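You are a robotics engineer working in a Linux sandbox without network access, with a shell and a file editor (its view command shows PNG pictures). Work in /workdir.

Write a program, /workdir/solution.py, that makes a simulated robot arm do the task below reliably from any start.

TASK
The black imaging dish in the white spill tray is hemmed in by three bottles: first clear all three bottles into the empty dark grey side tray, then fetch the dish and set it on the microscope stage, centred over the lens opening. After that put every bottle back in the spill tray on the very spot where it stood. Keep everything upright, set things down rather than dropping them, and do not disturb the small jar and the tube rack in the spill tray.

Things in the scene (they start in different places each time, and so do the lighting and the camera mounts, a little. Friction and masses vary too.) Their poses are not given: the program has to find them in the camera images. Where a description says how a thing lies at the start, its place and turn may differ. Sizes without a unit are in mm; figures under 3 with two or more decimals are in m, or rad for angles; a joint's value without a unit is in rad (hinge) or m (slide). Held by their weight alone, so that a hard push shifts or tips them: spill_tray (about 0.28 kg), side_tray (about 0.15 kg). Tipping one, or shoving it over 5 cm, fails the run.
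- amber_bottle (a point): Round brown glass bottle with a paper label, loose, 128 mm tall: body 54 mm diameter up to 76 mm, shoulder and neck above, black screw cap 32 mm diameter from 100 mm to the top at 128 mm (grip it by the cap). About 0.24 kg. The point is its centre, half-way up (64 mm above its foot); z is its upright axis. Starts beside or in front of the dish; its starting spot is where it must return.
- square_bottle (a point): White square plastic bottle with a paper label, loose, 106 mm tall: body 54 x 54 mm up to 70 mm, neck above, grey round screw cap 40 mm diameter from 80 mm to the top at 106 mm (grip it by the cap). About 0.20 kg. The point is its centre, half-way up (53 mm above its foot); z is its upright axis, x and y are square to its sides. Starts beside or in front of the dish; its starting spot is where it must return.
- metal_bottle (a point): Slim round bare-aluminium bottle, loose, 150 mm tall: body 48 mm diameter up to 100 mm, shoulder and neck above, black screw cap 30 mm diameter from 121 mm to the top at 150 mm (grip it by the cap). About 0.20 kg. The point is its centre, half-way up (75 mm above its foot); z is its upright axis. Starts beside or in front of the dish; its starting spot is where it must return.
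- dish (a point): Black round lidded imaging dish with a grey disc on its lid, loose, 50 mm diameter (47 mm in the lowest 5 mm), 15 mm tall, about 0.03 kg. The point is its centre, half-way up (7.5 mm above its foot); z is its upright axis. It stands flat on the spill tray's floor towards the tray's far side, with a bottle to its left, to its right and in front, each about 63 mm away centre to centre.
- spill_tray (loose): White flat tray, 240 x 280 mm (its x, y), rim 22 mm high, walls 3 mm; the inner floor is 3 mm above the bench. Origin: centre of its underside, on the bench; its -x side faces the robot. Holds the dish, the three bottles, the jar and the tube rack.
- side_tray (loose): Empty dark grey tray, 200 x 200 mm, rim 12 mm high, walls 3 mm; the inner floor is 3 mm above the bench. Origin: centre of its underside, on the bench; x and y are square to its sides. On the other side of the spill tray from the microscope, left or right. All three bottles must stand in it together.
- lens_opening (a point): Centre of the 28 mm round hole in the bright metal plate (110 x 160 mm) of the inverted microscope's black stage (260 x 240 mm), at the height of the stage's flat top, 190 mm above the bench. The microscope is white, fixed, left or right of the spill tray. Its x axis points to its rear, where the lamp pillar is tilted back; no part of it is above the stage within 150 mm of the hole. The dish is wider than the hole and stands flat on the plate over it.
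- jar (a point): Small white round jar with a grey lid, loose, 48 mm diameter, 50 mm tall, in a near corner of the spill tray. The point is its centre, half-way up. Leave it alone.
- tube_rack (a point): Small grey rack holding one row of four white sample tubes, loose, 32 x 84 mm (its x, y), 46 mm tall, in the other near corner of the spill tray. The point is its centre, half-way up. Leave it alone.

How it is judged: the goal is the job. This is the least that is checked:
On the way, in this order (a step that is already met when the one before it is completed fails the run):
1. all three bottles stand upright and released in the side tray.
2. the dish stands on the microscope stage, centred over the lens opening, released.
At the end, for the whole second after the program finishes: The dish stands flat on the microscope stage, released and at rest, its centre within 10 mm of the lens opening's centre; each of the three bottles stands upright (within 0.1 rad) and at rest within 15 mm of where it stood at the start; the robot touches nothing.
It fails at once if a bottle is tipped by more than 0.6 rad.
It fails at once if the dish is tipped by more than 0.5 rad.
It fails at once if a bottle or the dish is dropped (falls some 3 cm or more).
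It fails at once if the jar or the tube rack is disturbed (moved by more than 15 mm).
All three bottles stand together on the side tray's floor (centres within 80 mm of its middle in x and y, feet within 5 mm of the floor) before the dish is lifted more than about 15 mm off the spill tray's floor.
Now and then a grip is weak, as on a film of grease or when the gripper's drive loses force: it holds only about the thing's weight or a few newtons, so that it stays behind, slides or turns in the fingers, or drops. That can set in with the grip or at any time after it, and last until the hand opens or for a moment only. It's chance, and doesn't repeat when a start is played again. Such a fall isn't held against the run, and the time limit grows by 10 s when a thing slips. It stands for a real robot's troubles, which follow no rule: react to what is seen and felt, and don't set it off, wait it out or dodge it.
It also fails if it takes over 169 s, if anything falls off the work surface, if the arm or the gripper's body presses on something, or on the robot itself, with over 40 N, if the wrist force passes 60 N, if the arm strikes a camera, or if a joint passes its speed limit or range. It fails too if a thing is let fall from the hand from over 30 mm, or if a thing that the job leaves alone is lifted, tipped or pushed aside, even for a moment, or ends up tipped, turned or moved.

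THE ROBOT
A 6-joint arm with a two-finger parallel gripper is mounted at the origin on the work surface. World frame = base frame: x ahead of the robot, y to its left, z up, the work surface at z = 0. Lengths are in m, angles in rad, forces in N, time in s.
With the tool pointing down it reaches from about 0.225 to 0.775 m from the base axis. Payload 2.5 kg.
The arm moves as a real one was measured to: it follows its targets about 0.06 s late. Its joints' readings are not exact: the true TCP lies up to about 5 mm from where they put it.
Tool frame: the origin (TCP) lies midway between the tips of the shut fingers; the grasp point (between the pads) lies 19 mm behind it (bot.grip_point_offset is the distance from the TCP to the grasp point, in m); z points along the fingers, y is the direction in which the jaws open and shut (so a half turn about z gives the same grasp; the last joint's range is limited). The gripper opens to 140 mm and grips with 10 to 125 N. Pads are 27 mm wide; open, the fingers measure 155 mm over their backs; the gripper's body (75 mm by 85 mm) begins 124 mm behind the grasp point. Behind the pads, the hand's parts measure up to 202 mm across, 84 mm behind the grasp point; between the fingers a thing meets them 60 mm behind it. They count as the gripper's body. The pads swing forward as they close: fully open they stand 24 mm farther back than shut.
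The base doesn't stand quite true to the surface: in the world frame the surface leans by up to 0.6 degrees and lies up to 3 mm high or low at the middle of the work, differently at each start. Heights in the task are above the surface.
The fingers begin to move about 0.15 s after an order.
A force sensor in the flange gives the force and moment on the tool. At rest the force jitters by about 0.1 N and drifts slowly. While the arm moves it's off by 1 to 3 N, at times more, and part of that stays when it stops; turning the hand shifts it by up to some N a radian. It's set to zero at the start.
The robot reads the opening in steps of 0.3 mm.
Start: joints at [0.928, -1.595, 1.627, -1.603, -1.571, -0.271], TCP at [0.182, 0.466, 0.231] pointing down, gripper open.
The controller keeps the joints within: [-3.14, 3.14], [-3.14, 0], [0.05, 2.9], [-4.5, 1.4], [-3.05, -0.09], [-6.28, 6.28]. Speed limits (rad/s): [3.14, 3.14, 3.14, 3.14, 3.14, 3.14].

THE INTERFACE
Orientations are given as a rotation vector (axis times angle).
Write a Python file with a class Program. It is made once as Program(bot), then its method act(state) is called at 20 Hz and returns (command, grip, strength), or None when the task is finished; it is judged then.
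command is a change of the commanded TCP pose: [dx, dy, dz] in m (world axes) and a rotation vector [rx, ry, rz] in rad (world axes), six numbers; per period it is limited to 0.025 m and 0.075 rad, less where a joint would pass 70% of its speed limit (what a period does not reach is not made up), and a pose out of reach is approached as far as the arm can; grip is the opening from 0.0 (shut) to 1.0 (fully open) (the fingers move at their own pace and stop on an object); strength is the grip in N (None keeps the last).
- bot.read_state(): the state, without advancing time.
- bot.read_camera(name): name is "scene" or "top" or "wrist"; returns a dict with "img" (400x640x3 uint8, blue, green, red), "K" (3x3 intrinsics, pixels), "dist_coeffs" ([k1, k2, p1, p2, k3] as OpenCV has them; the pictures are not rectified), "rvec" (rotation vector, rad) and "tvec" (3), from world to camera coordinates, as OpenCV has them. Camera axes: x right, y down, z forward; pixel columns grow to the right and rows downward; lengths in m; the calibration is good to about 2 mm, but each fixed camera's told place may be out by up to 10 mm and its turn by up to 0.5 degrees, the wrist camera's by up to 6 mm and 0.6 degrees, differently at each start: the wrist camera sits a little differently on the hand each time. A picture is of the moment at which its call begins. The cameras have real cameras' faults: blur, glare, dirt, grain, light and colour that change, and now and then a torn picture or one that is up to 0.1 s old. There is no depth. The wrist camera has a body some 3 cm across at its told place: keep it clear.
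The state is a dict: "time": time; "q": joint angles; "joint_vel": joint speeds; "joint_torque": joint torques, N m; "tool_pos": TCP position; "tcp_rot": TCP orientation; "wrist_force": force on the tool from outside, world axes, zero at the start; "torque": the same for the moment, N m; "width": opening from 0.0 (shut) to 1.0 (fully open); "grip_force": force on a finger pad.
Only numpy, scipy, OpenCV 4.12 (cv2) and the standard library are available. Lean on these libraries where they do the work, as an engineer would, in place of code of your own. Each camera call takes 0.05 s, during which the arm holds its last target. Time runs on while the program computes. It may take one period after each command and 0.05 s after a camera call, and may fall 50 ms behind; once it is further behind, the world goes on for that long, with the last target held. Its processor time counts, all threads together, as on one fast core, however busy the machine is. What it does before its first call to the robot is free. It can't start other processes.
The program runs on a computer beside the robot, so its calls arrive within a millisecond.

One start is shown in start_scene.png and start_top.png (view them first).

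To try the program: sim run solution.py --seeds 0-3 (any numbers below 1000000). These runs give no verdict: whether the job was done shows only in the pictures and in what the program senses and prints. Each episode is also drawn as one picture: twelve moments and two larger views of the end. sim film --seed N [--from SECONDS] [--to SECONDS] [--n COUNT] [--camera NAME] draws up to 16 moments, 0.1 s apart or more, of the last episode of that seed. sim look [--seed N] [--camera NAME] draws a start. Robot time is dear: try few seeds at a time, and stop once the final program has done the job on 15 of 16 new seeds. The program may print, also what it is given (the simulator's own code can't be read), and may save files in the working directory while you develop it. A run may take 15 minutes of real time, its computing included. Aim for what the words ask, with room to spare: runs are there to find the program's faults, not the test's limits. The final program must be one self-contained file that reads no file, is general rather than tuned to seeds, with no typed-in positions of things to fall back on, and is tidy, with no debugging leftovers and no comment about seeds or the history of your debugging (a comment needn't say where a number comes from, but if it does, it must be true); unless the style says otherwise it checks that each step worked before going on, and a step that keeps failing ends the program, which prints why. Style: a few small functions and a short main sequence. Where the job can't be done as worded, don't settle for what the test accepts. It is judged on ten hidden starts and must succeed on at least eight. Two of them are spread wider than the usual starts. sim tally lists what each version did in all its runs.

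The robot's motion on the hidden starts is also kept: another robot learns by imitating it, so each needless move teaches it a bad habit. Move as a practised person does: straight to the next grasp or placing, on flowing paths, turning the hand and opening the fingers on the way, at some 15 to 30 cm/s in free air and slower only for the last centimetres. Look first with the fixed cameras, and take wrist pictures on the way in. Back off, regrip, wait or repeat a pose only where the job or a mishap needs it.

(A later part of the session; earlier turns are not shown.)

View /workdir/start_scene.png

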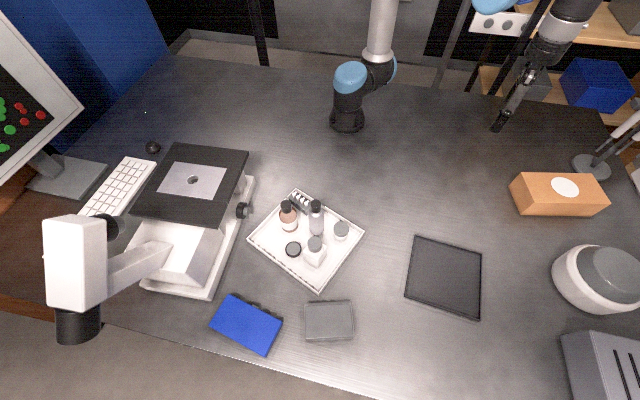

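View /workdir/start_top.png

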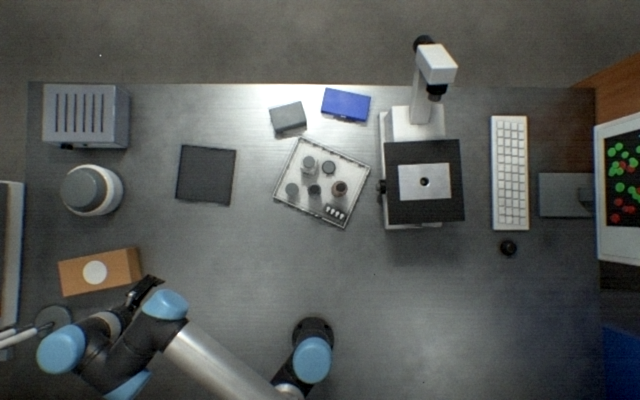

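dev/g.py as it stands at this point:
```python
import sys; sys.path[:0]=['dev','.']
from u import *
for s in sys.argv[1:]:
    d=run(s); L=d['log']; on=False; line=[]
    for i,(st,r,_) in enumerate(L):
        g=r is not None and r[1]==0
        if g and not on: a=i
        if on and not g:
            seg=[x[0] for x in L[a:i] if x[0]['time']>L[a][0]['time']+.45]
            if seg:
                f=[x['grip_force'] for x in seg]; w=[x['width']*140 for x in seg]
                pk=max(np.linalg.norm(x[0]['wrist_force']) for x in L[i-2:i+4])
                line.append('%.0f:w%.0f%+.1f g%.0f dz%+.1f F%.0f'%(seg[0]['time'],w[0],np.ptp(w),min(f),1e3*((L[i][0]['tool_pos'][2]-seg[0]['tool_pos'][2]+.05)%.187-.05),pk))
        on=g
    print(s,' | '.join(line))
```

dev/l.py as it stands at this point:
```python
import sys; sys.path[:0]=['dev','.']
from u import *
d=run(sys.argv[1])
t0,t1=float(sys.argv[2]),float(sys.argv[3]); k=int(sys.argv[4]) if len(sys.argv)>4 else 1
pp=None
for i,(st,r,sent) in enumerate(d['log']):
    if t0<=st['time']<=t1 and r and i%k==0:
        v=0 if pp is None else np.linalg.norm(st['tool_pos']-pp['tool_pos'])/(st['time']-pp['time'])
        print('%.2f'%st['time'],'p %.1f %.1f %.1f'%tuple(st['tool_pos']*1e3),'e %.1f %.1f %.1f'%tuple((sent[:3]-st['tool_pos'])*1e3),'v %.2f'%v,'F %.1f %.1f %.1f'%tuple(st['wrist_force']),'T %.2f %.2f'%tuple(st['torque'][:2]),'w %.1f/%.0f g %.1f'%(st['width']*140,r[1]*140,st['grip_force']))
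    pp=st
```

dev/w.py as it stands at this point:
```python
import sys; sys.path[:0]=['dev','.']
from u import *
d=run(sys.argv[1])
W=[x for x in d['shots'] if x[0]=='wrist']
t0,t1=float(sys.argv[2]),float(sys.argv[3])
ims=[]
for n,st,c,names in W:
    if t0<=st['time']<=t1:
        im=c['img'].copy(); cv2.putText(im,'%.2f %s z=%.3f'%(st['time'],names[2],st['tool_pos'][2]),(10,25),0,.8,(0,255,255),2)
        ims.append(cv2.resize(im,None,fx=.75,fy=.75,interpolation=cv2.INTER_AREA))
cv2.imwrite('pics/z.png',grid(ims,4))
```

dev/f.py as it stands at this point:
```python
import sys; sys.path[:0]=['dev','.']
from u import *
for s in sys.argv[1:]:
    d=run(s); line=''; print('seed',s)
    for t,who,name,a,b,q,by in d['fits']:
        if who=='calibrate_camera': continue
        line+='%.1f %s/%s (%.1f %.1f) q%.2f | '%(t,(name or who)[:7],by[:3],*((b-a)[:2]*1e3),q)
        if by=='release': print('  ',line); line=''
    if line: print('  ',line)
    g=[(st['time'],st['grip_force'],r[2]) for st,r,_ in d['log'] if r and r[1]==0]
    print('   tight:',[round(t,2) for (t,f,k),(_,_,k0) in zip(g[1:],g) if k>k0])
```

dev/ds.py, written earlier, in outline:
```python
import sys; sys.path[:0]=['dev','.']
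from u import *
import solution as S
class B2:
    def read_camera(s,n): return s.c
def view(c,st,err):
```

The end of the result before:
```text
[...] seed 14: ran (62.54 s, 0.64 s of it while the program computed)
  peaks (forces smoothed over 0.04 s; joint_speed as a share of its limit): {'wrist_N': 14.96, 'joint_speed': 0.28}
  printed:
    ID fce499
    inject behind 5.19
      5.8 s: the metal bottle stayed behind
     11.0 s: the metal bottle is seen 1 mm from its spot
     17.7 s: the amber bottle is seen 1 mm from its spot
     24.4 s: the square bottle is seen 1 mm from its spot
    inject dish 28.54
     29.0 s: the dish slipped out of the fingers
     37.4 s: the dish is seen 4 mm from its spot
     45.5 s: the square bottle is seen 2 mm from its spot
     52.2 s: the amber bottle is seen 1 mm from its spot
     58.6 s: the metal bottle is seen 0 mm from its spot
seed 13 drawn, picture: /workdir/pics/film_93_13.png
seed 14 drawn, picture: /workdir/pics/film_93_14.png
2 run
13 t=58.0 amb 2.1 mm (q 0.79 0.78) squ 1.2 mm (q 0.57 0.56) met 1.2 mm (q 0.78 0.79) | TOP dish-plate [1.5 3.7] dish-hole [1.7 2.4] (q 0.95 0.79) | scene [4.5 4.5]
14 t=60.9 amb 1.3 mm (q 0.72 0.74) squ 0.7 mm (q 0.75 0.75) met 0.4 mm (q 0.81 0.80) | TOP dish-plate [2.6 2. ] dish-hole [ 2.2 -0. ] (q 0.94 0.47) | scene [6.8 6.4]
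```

```bash
cd /workdir; python3 dev/g.py 11 12 13 14; python3 dev/l.py 13 26.9 27.7; echo;  python3 dev/l.py 13 28.5 29.8; echo; python3 dev/l.py 13 30.9 32.2; python3 dev/w.py 14 27 38;  python3 dev/f.py 13 14
```

View /workdir/pics/z.png

View /workdir/pics/end.png

```text
11 6:w30+2.7 g0 dz+7.7 F6 | 7:w30+0.0 g25 dz+1.2 F10 | 14:w38+2.7 g0 dz+79.0 F13 | 22:w0+0.0 g0 dz+0.0 F1 | 26:w1+0.5 g0 dz+0.0 F2 | 30:w10+10.1 g0 dz+0.0 F1
12 5:w30+2.7 g0 dz+7.7 F6 | 7:w31+0.0 g25 dz-3.3 F10 | 15:w38+2.7 g0 dz+79.0 F13 | 20:w38+0.0 g25 dz+0.9 F11 | 27:w28+0.0 g25 dz-4.0 F11 | 35:w48+0.0 g25 dz-0.8 F14 | 43:w28+2.7 g0 dz+82.9 F13 | 48:w0+0.0 g0 dz+0.0 F1 | 51:w0+0.0 g0 dz+0.0 F2 | 55:w0+0.0 g0 dz+0.0 F1 | 59:w0+0.0 g0 dz-0.0 F2
13 6:w38+5.5 g25 dz+56.8 F10 | 8:w38+0.0 g26 dz+1.1 F13 | 14:w30+0.0 g26 dz+1.8 F9 | 21:w28+0.0 g25 dz+0.8 F9 | 27:w48+1.4 g6 dz-3.1 F28 | 30:w48+1.1 g10 dz-3.2 F30 | 32:w48+0.0 g25 dz-0.5 F14 | 39:w28+0.0 g25 dz-1.1 F12 | 45:w30+0.0 g25 dz-2.0 F11 | 52:w38+0.0 g25 dz-1.8 F23
14 5:w28+5.5 g25 dz+56.8 F8 | 7:w28+0.0 g24 dz-1.5 F13 | 14:w30+0.0 g25 dz-1.8 F12 | 21:w38+0.0 g25 dz-2.0 F9 | 28:w48+2.7 g0 dz-38.4 F13 | 33:w48+0.0 g25 dz+0.1 F8 | 42:w38+0.0 g25 dz+1.4 F15 | 49:w30+0.0 g26 dz+1.5 F8 | 55:w28+0.0 g24 dz+0.8 F15
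26.90 p 562.8 -22.2 1.8 e -0.0 0.0 1.9 v 0.02 F 1.4 0.4 0.6 T -0.01 0.02 w 69.9/70 g 0.0
26.95 p 562.8 -22.2 2.7 e -0.0 0.0 1.4 v 0.02 F 1.0 0.9 0.5 T -0.02 0.01 w 69.9/0 g 0.0
27.05 p 562.8 -22.2 3.8 e -0.1 0.0 0.6 v 0.01 F 0.2 0.4 0.3 T -0.03 0.02 w 69.9/0 g 0.0
27.10 p 562.8 -22.2 4.1 e -0.0 0.0 0.4 v 0.01 F 0.9 0.5 0.8 T -0.04 0.02 w 69.9/0 g 0.0
27.15 p 562.8 -22.2 4.4 e -0.0 0.0 0.1 v 0.01 F 1.1 0.9 0.5 T -0.04 0.02 w 69.9/0 g 0.0
27.20 p 562.8 -22.2 4.5 e -0.1 0.0 -0.0 v 0.00 F 1.1 0.4 0.5 T -0.03 0.01 w 60.0/0 g 0.0
27.25 p 562.8 -22.2 4.5 e -0.0 0.0 -0.0 v 0.00 F -2.7 1.7 19.6 T 0.34 1.50 w 48.2/0 g 24.0
27.30 p 562.9 -22.2 4.7 e -0.2 0.1 -0.1 v 0.01 F 0.7 0.0 3.4 T -0.02 0.20 w 48.2/0 g 24.8
27.35 p 562.9 -22.2 4.7 e -0.2 0.1 0.8 v 0.00 F 1.2 0.1 2.6 T -0.04 0.02 w 48.2/0 g 24.7
27.40 p 562.8 -22.2 4.8 e -0.0 0.0 2.9 v 0.00 F 0.9 0.4 -0.1 T -0.02 0.02 w 47.9/0 g 24.8
27.45 p 562.6 -22.1 5.5 e 0.1 -0.0 6.2 v 0.01 F 0.7 -0.2 -0.1 T -0.03 0.03 w 47.9/0 g 24.9
27.50 p 562.5 -22.1 7.5 e -0.0 0.0 0.0 v 0.04 F 1.0 0.7 -0.7 T -0.03 0.04 w 48.5/0 g 19.9
27.55 p 562.9 -22.2 10.0 e -0.4 0.1 -2.2 v 0.05 F 1.7 -0.7 4.0 T -0.02 -0.04 w 49.3/0 g 7.6
27.60 p 563.0 -22.2 8.9 e -0.5 0.1 -0.6 v 0.02 F 1.0 -0.4 -0.6 T -0.04 0.02 w 49.3/0 g 6.6
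27.65 p 562.4 -22.1 7.9 e 0.0 -0.0 1.3 v 0.02 F 1.3 0.5 -0.2 T -0.04 0.06 w 49.3/0 g 6.5
27.70 p 562.3 -22.0 8.2 e 0.0 -0.0 2.2 v 0.01 F 1.1 0.0 0.2 T -0.05 0.02 w 49.3/0 g 6.4

28.50 p 562.0 -22.0 2.8 e -0.0 -0.0 -2.2 v 0.02 F 0.1 1.0 0.8 T -0.00 0.11 w 49.3/0 g 6.4
28.55 p 562.4 -22.1 2.4 e -0.0 0.0 -0.0 v 0.01 F -7.2 2.7 26.6 T 0.69 2.78 w 48.2/70 g 24.4
28.60 p 562.7 -22.1 2.5 e -0.3 0.1 -0.1 v 0.01 F -5.8 1.6 22.2 T 0.54 2.34 w 48.2/70 g 24.1
28.65 p 562.7 -22.1 2.8 e -0.3 0.0 -0.4 v 0.01 F 0.5 0.2 3.1 T 0.03 0.24 w 48.2/70 g 24.6
28.70 p 562.7 -22.1 2.8 e -0.3 0.0 -0.4 v 0.00 F 0.6 0.3 4.1 T 0.06 0.17 w 48.2/70 g 24.7
28.75 p 562.5 -22.1 2.6 e -0.1 0.0 -0.2 v 0.00 F 0.8 -0.4 0.9 T -0.04 0.04 w 58.1/70 g 0.0
28.80 p 562.4 -22.1 2.5 e -0.1 -0.0 0.1 v 0.00 F 1.1 -0.4 0.9 T -0.05 0.02 w 68.8/70 g 0.0
28.85 p 562.4 -22.1 2.5 e -0.1 -0.1 0.4 v 0.00 F 0.9 -0.3 0.8 T -0.05 0.02 w 69.9/70 g 0.0
28.90 p 562.3 -22.1 2.6 e -0.1 -0.1 0.6 v 0.00 F 0.9 -0.3 0.7 T -0.03 0.01 w 69.9/70 g 0.0
28.95 p 562.3 -22.1 2.8 e -0.2 -0.1 0.8 v 0.00 F 1.1 -0.2 0.5 T -0.03 0.02 w 69.9/70 g 0.0
29.00 p 562.2 -22.2 3.2 e -0.2 -0.1 0.8 v 0.01 F 1.4 -0.4 0.5 T -0.03 0.01 w 69.9/70 g 0.0
29.05 p 562.1 -22.2 3.6 e -0.2 -0.1 0.7 v 0.01 F 1.7 -0.6 0.4 T -0.01 0.01 w 69.9/0 g 0.0
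29.15 p 562.0 -22.3 4.1 e -0.1 -0.0 0.4 v 0.01 F 1.0 -0.5 0.2 T -0.02 0.02 w 69.9/0 g 0.0
29.20 p 562.0 -22.4 4.2 e -0.0 -0.0 0.2 v 0.00 F 0.7 0.1 0.2 T -0.02 0.01 w 69.9/0 g 0.0
29.25 p 561.9 -22.4 4.4 e -0.0 -0.0 0.1 v 0.00 F 1.1 -0.1 0.0 T -0.02 0.01 w 69.9/0 g 0.0
29.30 p 561.9 -22.4 4.4 e -0.0 0.0 0.0 v 0.00 F 1.0 -0.3 -0.6 T -0.01 0.00 w 60.0/0 g 0.0
29.35 p 561.9 -22.4 4.5 e -0.0 0.0 -0.0 v 0.00 F -2.5 0.5 19.3 T 0.42 1.55 w 48.2/0 g 24.0
29.40 p 562.1 -22.5 4.7 e -0.2 0.1 -0.1 v 0.01 F 0.6 0.0 2.5 T 0.02 0.20 w 48.2/0 g 24.8
29.45 p 562.1 -22.5 4.7 e -0.2 0.1 0.8 v 0.00 F 1.4 -0.1 1.2 T 0.02 0.03 w 48.2/0 g 24.7
29.50 p 561.9 -22.4 4.8 e -0.0 0.0 2.9 v 0.00 F 1.2 -0.3 -1.3 T -0.00 0.01 w 47.9/0 g 24.8
29.55 p 561.8 -22.4 5.5 e 0.1 -0.0 6.2 v 0.01 F 1.5 -0.8 -1.8 T -0.00 0.02 w 47.9/0 g 24.9
29.60 p 561.7 -22.3 7.5 e 0.2 -0.1 10.2 v 0.04 F 0.5 0.3 -2.0 T 0.01 0.03 w 48.2/0 g 22.9
29.65 p 561.6 -22.3 11.2 e 0.0 -0.0 0.1 v 0.07 F 0.7 -0.0 -1.8 T -0.01 0.02 w 49.0/0 g 11.2
29.70 p 562.2 -22.5 15.2 e 0.0 -0.0 -0.0 v 0.08 F 1.1 -0.4 6.3 T -0.03 -0.06 w 49.0/0 g 10.3
29.75 p 562.2 -22.5 13.8 e -0.0 -0.0 1.3 v 0.03 F 0.3 1.1 -1.2 T -0.03 0.08 w 49.0/0 g 10.2
29.80 p 561.8 -22.4 14.2 e 0.4 -0.1 0.7 v 0.01 F 0.2 0.6 0.6 T -0.01 0.03 w 49.0/0 g 10.1

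30.90 p 562.9 -22.7 2.4 e -0.0 0.0 0.1 v 0.00 F 0.5 0.1 0.5 T -0.03 0.01 w 68.8/70 g 0.0
30.95 p 562.9 -22.7 2.4 e -0.0 0.0 0.4 v 0.00 F 0.9 0.1 0.3 T -0.03 0.01 w 69.9/70 g 0.0
31.00 p 562.9 -22.7 2.5 e -0.0 -0.0 0.7 v 0.00 F 0.9 0.3 0.4 T -0.02 0.01 w 69.9/70 g 0.0
31.05 p 562.9 -22.7 2.7 e -0.0 0.0 0.9 v 0.00 F 0.7 0.0 0.8 T -0.03 0.02 w 69.9/70 g 0.0
31.10 p 562.9 -22.7 3.1 e -0.0 0.0 0.9 v 0.01 F 1.2 0.3 0.8 T -0.04 0.01 w 69.9/70 g 0.0
31.15 p 562.8 -22.6 3.5 e -0.0 0.0 0.7 v 0.01 F 1.0 0.1 0.6 T -0.04 0.02 w 69.9/0 g 0.0
31.25 p 562.8 -22.6 4.0 e -0.0 0.0 0.4 v 0.01 F 0.9 -0.3 0.1 T -0.03 0.01 w 69.9/0 g 0.0
31.30 p 562.8 -22.6 4.2 e -0.0 -0.0 0.2 v 0.00 F 1.2 -0.7 -0.0 T -0.01 0.01 w 69.9/0 g 0.0
31.35 p 562.8 -22.6 4.4 e -0.0 0.0 0.1 v 0.00 F 1.1 -0.7 0.5 T -0.02 0.01 w 69.9/0 g 0.0
31.40 p 562.8 -22.6 4.5 e -0.0 -0.0 -0.0 v 0.00 F 1.0 -0.5 0.1 T -0.03 0.01 w 60.0/0 g 0.0
31.45 p 562.8 -22.6 4.5 e -0.0 0.0 -0.0 v 0.00 F -3.7 0.3 20.0 T 0.42 1.72 w 48.2/0 g 24.0
31.50 p 563.0 -22.7 4.7 e -0.2 0.0 -0.0 v 0.01 F 0.1 -0.2 4.0 T -0.01 0.20 w 47.9/0 g 24.9
31.55 p 563.0 -22.7 4.7 e -0.2 0.0 0.8 v 0.00 F 0.6 -0.1 2.3 T -0.04 0.04 w 47.9/0 g 24.8
31.60 p 562.8 -22.7 4.8 e -0.0 0.0 2.9 v 0.00 F 0.5 -0.3 -0.7 T -0.02 0.03 w 47.9/0 g 24.8
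31.65 p 562.7 -22.6 5.5 e 0.1 -0.0 6.2 v 0.01 F 0.8 -0.7 -0.3 T -0.03 0.03 w 47.9/0 g 24.8
31.70 p 562.6 -22.6 7.5 e 0.2 -0.1 10.2 v 0.04 F 1.2 -0.4 -0.8 T -0.02 0.02 w 47.9/0 g 24.8
31.75 p 562.5 -22.6 11.2 e 0.3 -0.1 14.3 v 0.07 F 1.6 1.0 -2.2 T -0.02 0.02 w 47.9/0 g 24.8
31.80 p 562.4 -22.6 16.8 e 0.4 -0.1 17.7 v 0.11 F 1.8 1.5 -2.5 T -0.02 0.03 w 47.9/0 g 24.8
31.85 p 562.5 -22.6 24.3 e 0.3 -0.1 20.0 v 0.15 F -0.4 -1.0 -1.8 T -0.04 0.02 w 47.9/0 g 24.8
31.90 p 562.6 -22.6 33.2 e 0.2 -0.2 21.1 v 0.18 F -1.1 -0.2 -1.7 T -0.02 0.01 w 47.9/0 g 24.8
31.95 p 562.7 -22.6 42.9 e -0.2 -0.8 21.3 v 0.19 F 0.5 1.0 -1.9 T -0.02 0.01 w 47.9/0 g 24.8
32.00 p 562.7 -22.8 52.9 e -0.9 -2.3 21.3 v 0.20 F 0.3 1.0 -0.2 T 0.03 0.00 w 47.9/0 g 24.8
32.05 p 562.5 -23.5 63.0 e -1.9 -4.7 21.2 v 0.20 F 2.4 0.1 -0.0 T 0.06 -0.01 w 47.9/0 g 24.8
32.10 p 561.8 -25.1 73.0 e -3.1 -7.7 21.1 v 0.20 F 1.5 1.4 -0.6 T 0.10 -0.03 w 47.9/0 g 24.8
32.15 p 560.7 -28.0 82.9 e -4.4 -10.9 21.0 v 0.21 F 2.0 1.8 -1.2 T 0.11 -0.03 w 47.9/0 g 24.8
32.20 p 558.9 -32.4 92.8 e -5.5 -13.5 21.0 v 0.22 F 1.6 0.7 0.1 T 0.12 -0.05 w 47.9/0 g 24.8
seed 13
   3.8 align_b/app (-1.2 -8.0) q0.62 | 4.3 square /app (1.1 2.6) q0.68 | 5.0 square /gri (-1.9 0.4) q0.52 | 6.5 square /app (2.1 -0.4) q0.65 | 7.1 square /gri (-1.3 0.2) q0.51 | 10.9 square /wit (-2.1 -0.4) q0.69 | 13.2 amber b/app (-0.7 1.7) q0.69 | 13.8 amber b/gri (-1.5 0.4) q0.70 | 17.9 amber b/wit (-2.8 -0.2) q0.44 | 19.7 metal b/app (-1.9 0.0) q0.69 | 20.3 metal b/gri (0.2 0.6) q0.73 | 23.6 metal b/wit (0.0 0.2) q0.67 | 25.4 dish/app (-0.9 -1.5) q0.83 | 26.9 dish/gri (-0.8 -0.2) q0.72 | 29.1 dish/gri (0.9 -0.2) q0.76 | 31.1 dish/gri (0.7 0.0) q0.76 | 34.0 sight_l/car (-2.0 1.4) q0.79 | 35.2 dish/wit (0.6 0.0) q0.81 | 38.0 metal b/app (0.2 -0.8) q0.70 | 38.5 metal b/gri (-0.5 0.8) q0.68 | 42.0 metal b/wit (0.6 0.2) q0.81 | 43.8 amber b/app (1.9 0.0) q0.61 | 44.4 amber b/gri (-2.1 -0.2) q0.40 | 48.5 amber b/wit (0.8 1.5) q0.72 | 50.8 square /app (2.2 1.7) q0.61 |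 51.5 square /gri (-2.3 -1.5) q0.69 | 55.4 square /wit (-0.7 -0.1) q0.45 | 
   tight: []
seed 14
   3.7 align_b/app (2.8 -12.4) q0.50 | 4.2 metal b/app (2.8 3.0) q0.60 | 4.8 metal b/gri (-0.6 -0.9) q0.78 | 6.3 metal b/app (0.3 0.9) q0.73 | 6.9 metal b/gri (-0.6 -0.9) q0.79 | 10.7 metal b/wit (-1.1 -0.2) q0.73 | 12.8 amber b/app (-1.3 2.4) q0.78 | 13.4 amber b/gri (0.2 -0.6) q0.67 | 17.4 amber b/wit (-0.9 -0.6) q0.67 | 19.6 square /app (-0.6 -1.3) q0.62 | 20.2 square /gri (0.2 0.6) q0.62 | 24.1 square /wit (0.2 -0.9) q0.64 | 25.9 dish/app (-0.9 -1.7) q0.80 | 27.3 dish/gri (0.9 0.2) q0.75 | 31.5 dish/app (0.9 1.3) q0.44 | 32.9 dish/gri (0.6 1.9) q0.50 | 36.0 sight_l/car (-10.8 1.1) q0.68 | 37.2 dish/wit (-0.6 -3.6) q0.50 | 40.7 square /app (0.0 -0.2) q0.55 | 41.3 square /gri (0.0 -0.2) q0.63 | 45.2 square /wit (0.0 1.9) q0.61 | 47.4 amber b/app (-1.5 0.2) q0.59 | 48.0 amber b/gri (0.4 0.5) q0.61 | 51.9 amber b/wit (1.3 -0.2) q0.68 | 54.0 metal b/app (0.0 0.0) q0.73 | 54.6 metal b/gri (0.2 0.4) q0.71 | 58.3 metal b/wit (0.0 -0.2) q0.80 | 
   tight: []
```

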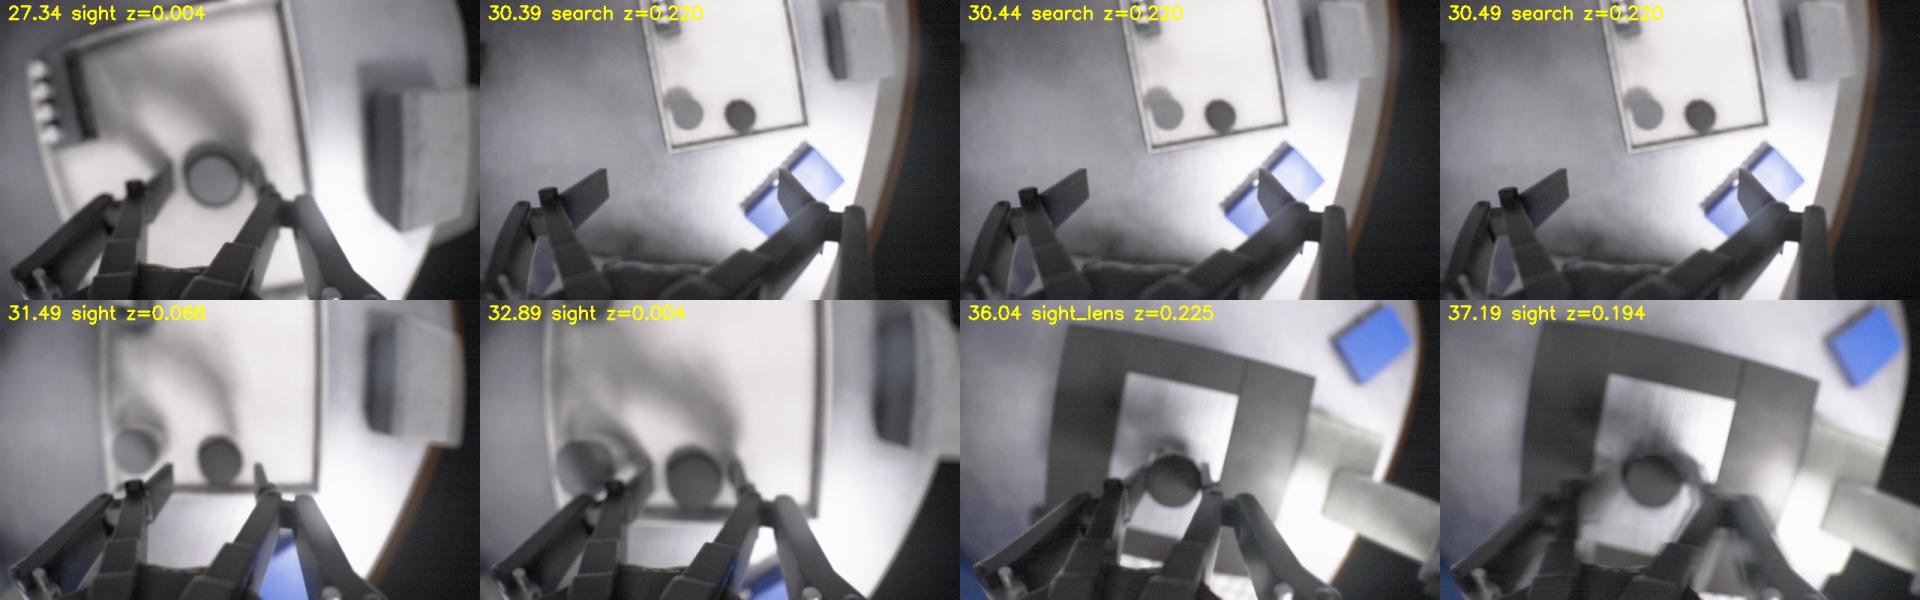

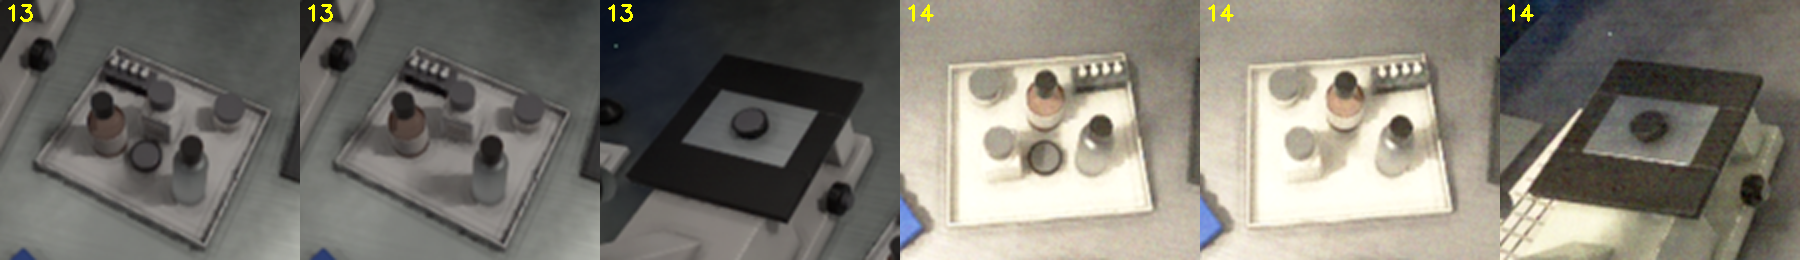

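```bash
cd /workdir; cat > dev/t14.py <<'E'
from ds import *
ims=[]
for s in (5,10,13,12,14,9):
    d=run(s); err=[f[4] for f in d['fits'] if f[1]=='calibrate_camera'][0]
    f=[f for f in d['fits'] if f[1]=='sight_lens'][-1]; g=[x for x in d['fits'] if x[0]>f[0] and x[2]=='dish'][0]
    _,st,c,_=min((x for x in d['shots'] if x[0]=='wrist'),key=lambda x:abs(x[1]['time']-g[0])); v=view(c,st,err)
    pl=S.rectangle(.11,.16,10)[::-1]@(1,1j)
    def ln(p):
        x,y,z,a=p.T[...,None]; l=pl*np.exp(1j*a)+x+1j*y; return S.at_height(np.stack([l.real,l.imag],-1),z)
    p,q=S.climb(lambda p:v.match(ln(p)),np.r_[f[4][:2],.19,f[4][-1]],(.006,.006,.012,.02),(.001,.001,.002,.01))
    F,qd=S.climb(lambda x:v.match_thing('dish',x),p[:3],(.01,.01,0),[.001]*3)
    ring=lambda x,r=.019:-v.match(x[...,None,:]+S.at_height(S.circle(r,20),.015))
    Fi,qi=S.climb(ring,p[:3],(.01,.01,0),[.001]*3)
    Rt=R.from_rotvec(st['tcp_rot']).as_matrix()
    print(s,'lens then/now',(p[:2]-f[4][:2])*1e3,'z %.1f %.1f'%(p[2]*1e3,f[4][2]*1e3),'dish-lens tool',(F-p[:3])@Rt*1e3,'ring only',(Fi-p[:3])@Rt*1e3,'q',qd,qi,ring(F),[round(float(ring(Fi,r)),2) for r in (.018,.019,.02,.021,.022)],'tcp-lens',(st['tool_pos']-p[:3])@Rt*1e3)
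    im=cv2.resize(v.image[60:380,140:460],None,fx=2,fy=2,interpolation=cv2.INTER_CUBIC)
    for l in (ln(p),S.silhouette(v.eye,F,.025,.003,.015),F+S.at_height(S.circle(.019,20),.015)):
        for q in v.project(l): cv2.circle(im,tuple(np.int32((q-(140,60)+.5)*2)),1,(0,0,255),-1)
    ims.append(im)
cv2.imwrite('pics/z.png',grid(ims,3))
E
python3 dev/t14.py
```

View /workdir/pics/z.png

```text
5 lens then/now [-2.4 -1. ] z 192.0 -66.6 dish-lens tool [3.801  3.4436 0.    ] ring only [3.9339 2.8253 0.    ] q 0.7362449 0.7752097 0.7681916 [0.66, 0.78, 0.82, 0.77, 0.41] tcp-lens [0.7121 2.2639 2.5834]
10 lens then/now [-0.48 -0.76] z 196.9 -64.7 dish-lens tool [2.3408 0.9931 0.0001] ring only [2.3047 1.5519 0.0001] q 0.67176104 0.7096949 0.7016604 [0.5, 0.71, 0.71, 0.47, 0.32] tcp-lens [0.7395 0.563  1.2853]
13 lens then/now [-0.72 -0.16] z 196.6 197.8 dish-lens tool [ 2.9153  2.2731 -0.    ] ring only [ 3.1242  1.4201 -0.    ] q 0.8231 0.7987236 0.78901136 [0.71, 0.8, 0.81, 0.6, 0.04] tcp-lens [0.1783 0.6515 5.1439]
12 lens then/now [-0.44  3.4 ] z 200.3 200.6 dish-lens tool [ 1.7523  1.4006 -0.    ] ring only [-0.7144  2.0167  0.0001] q 0.6509743 0.6993029 0.4592696 [0.58, 0.7, 0.53, 0.03, -0.37] tcp-lens [-4.1913  0.6086  5.6046]
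14 lens then/now [-0.6   0.16] z 197.2 197.8 dish-lens tool [ 0.3276  0.2798 -0.    ] ring only [-1.7079  0.0554  0.    ] q 0.49001443 0.2685291 0.19964525 [0.23, 0.27, 0.05, -0.11, -0.36] tcp-lens [-2.0418  0.484   2.8077]
9 lens then/now [-2.    2.24] z 195.2 85.0 dish-lens tool [-0.3317  3.0083  0.0001] ring only [-0.1854  2.4048  0.0001] q 0.77229035 0.7445763 0.7380503 [0.61, 0.74, 0.79, 0.76, 0.36] tcp-lens [-1.8635  2.0516  1.7264]
```

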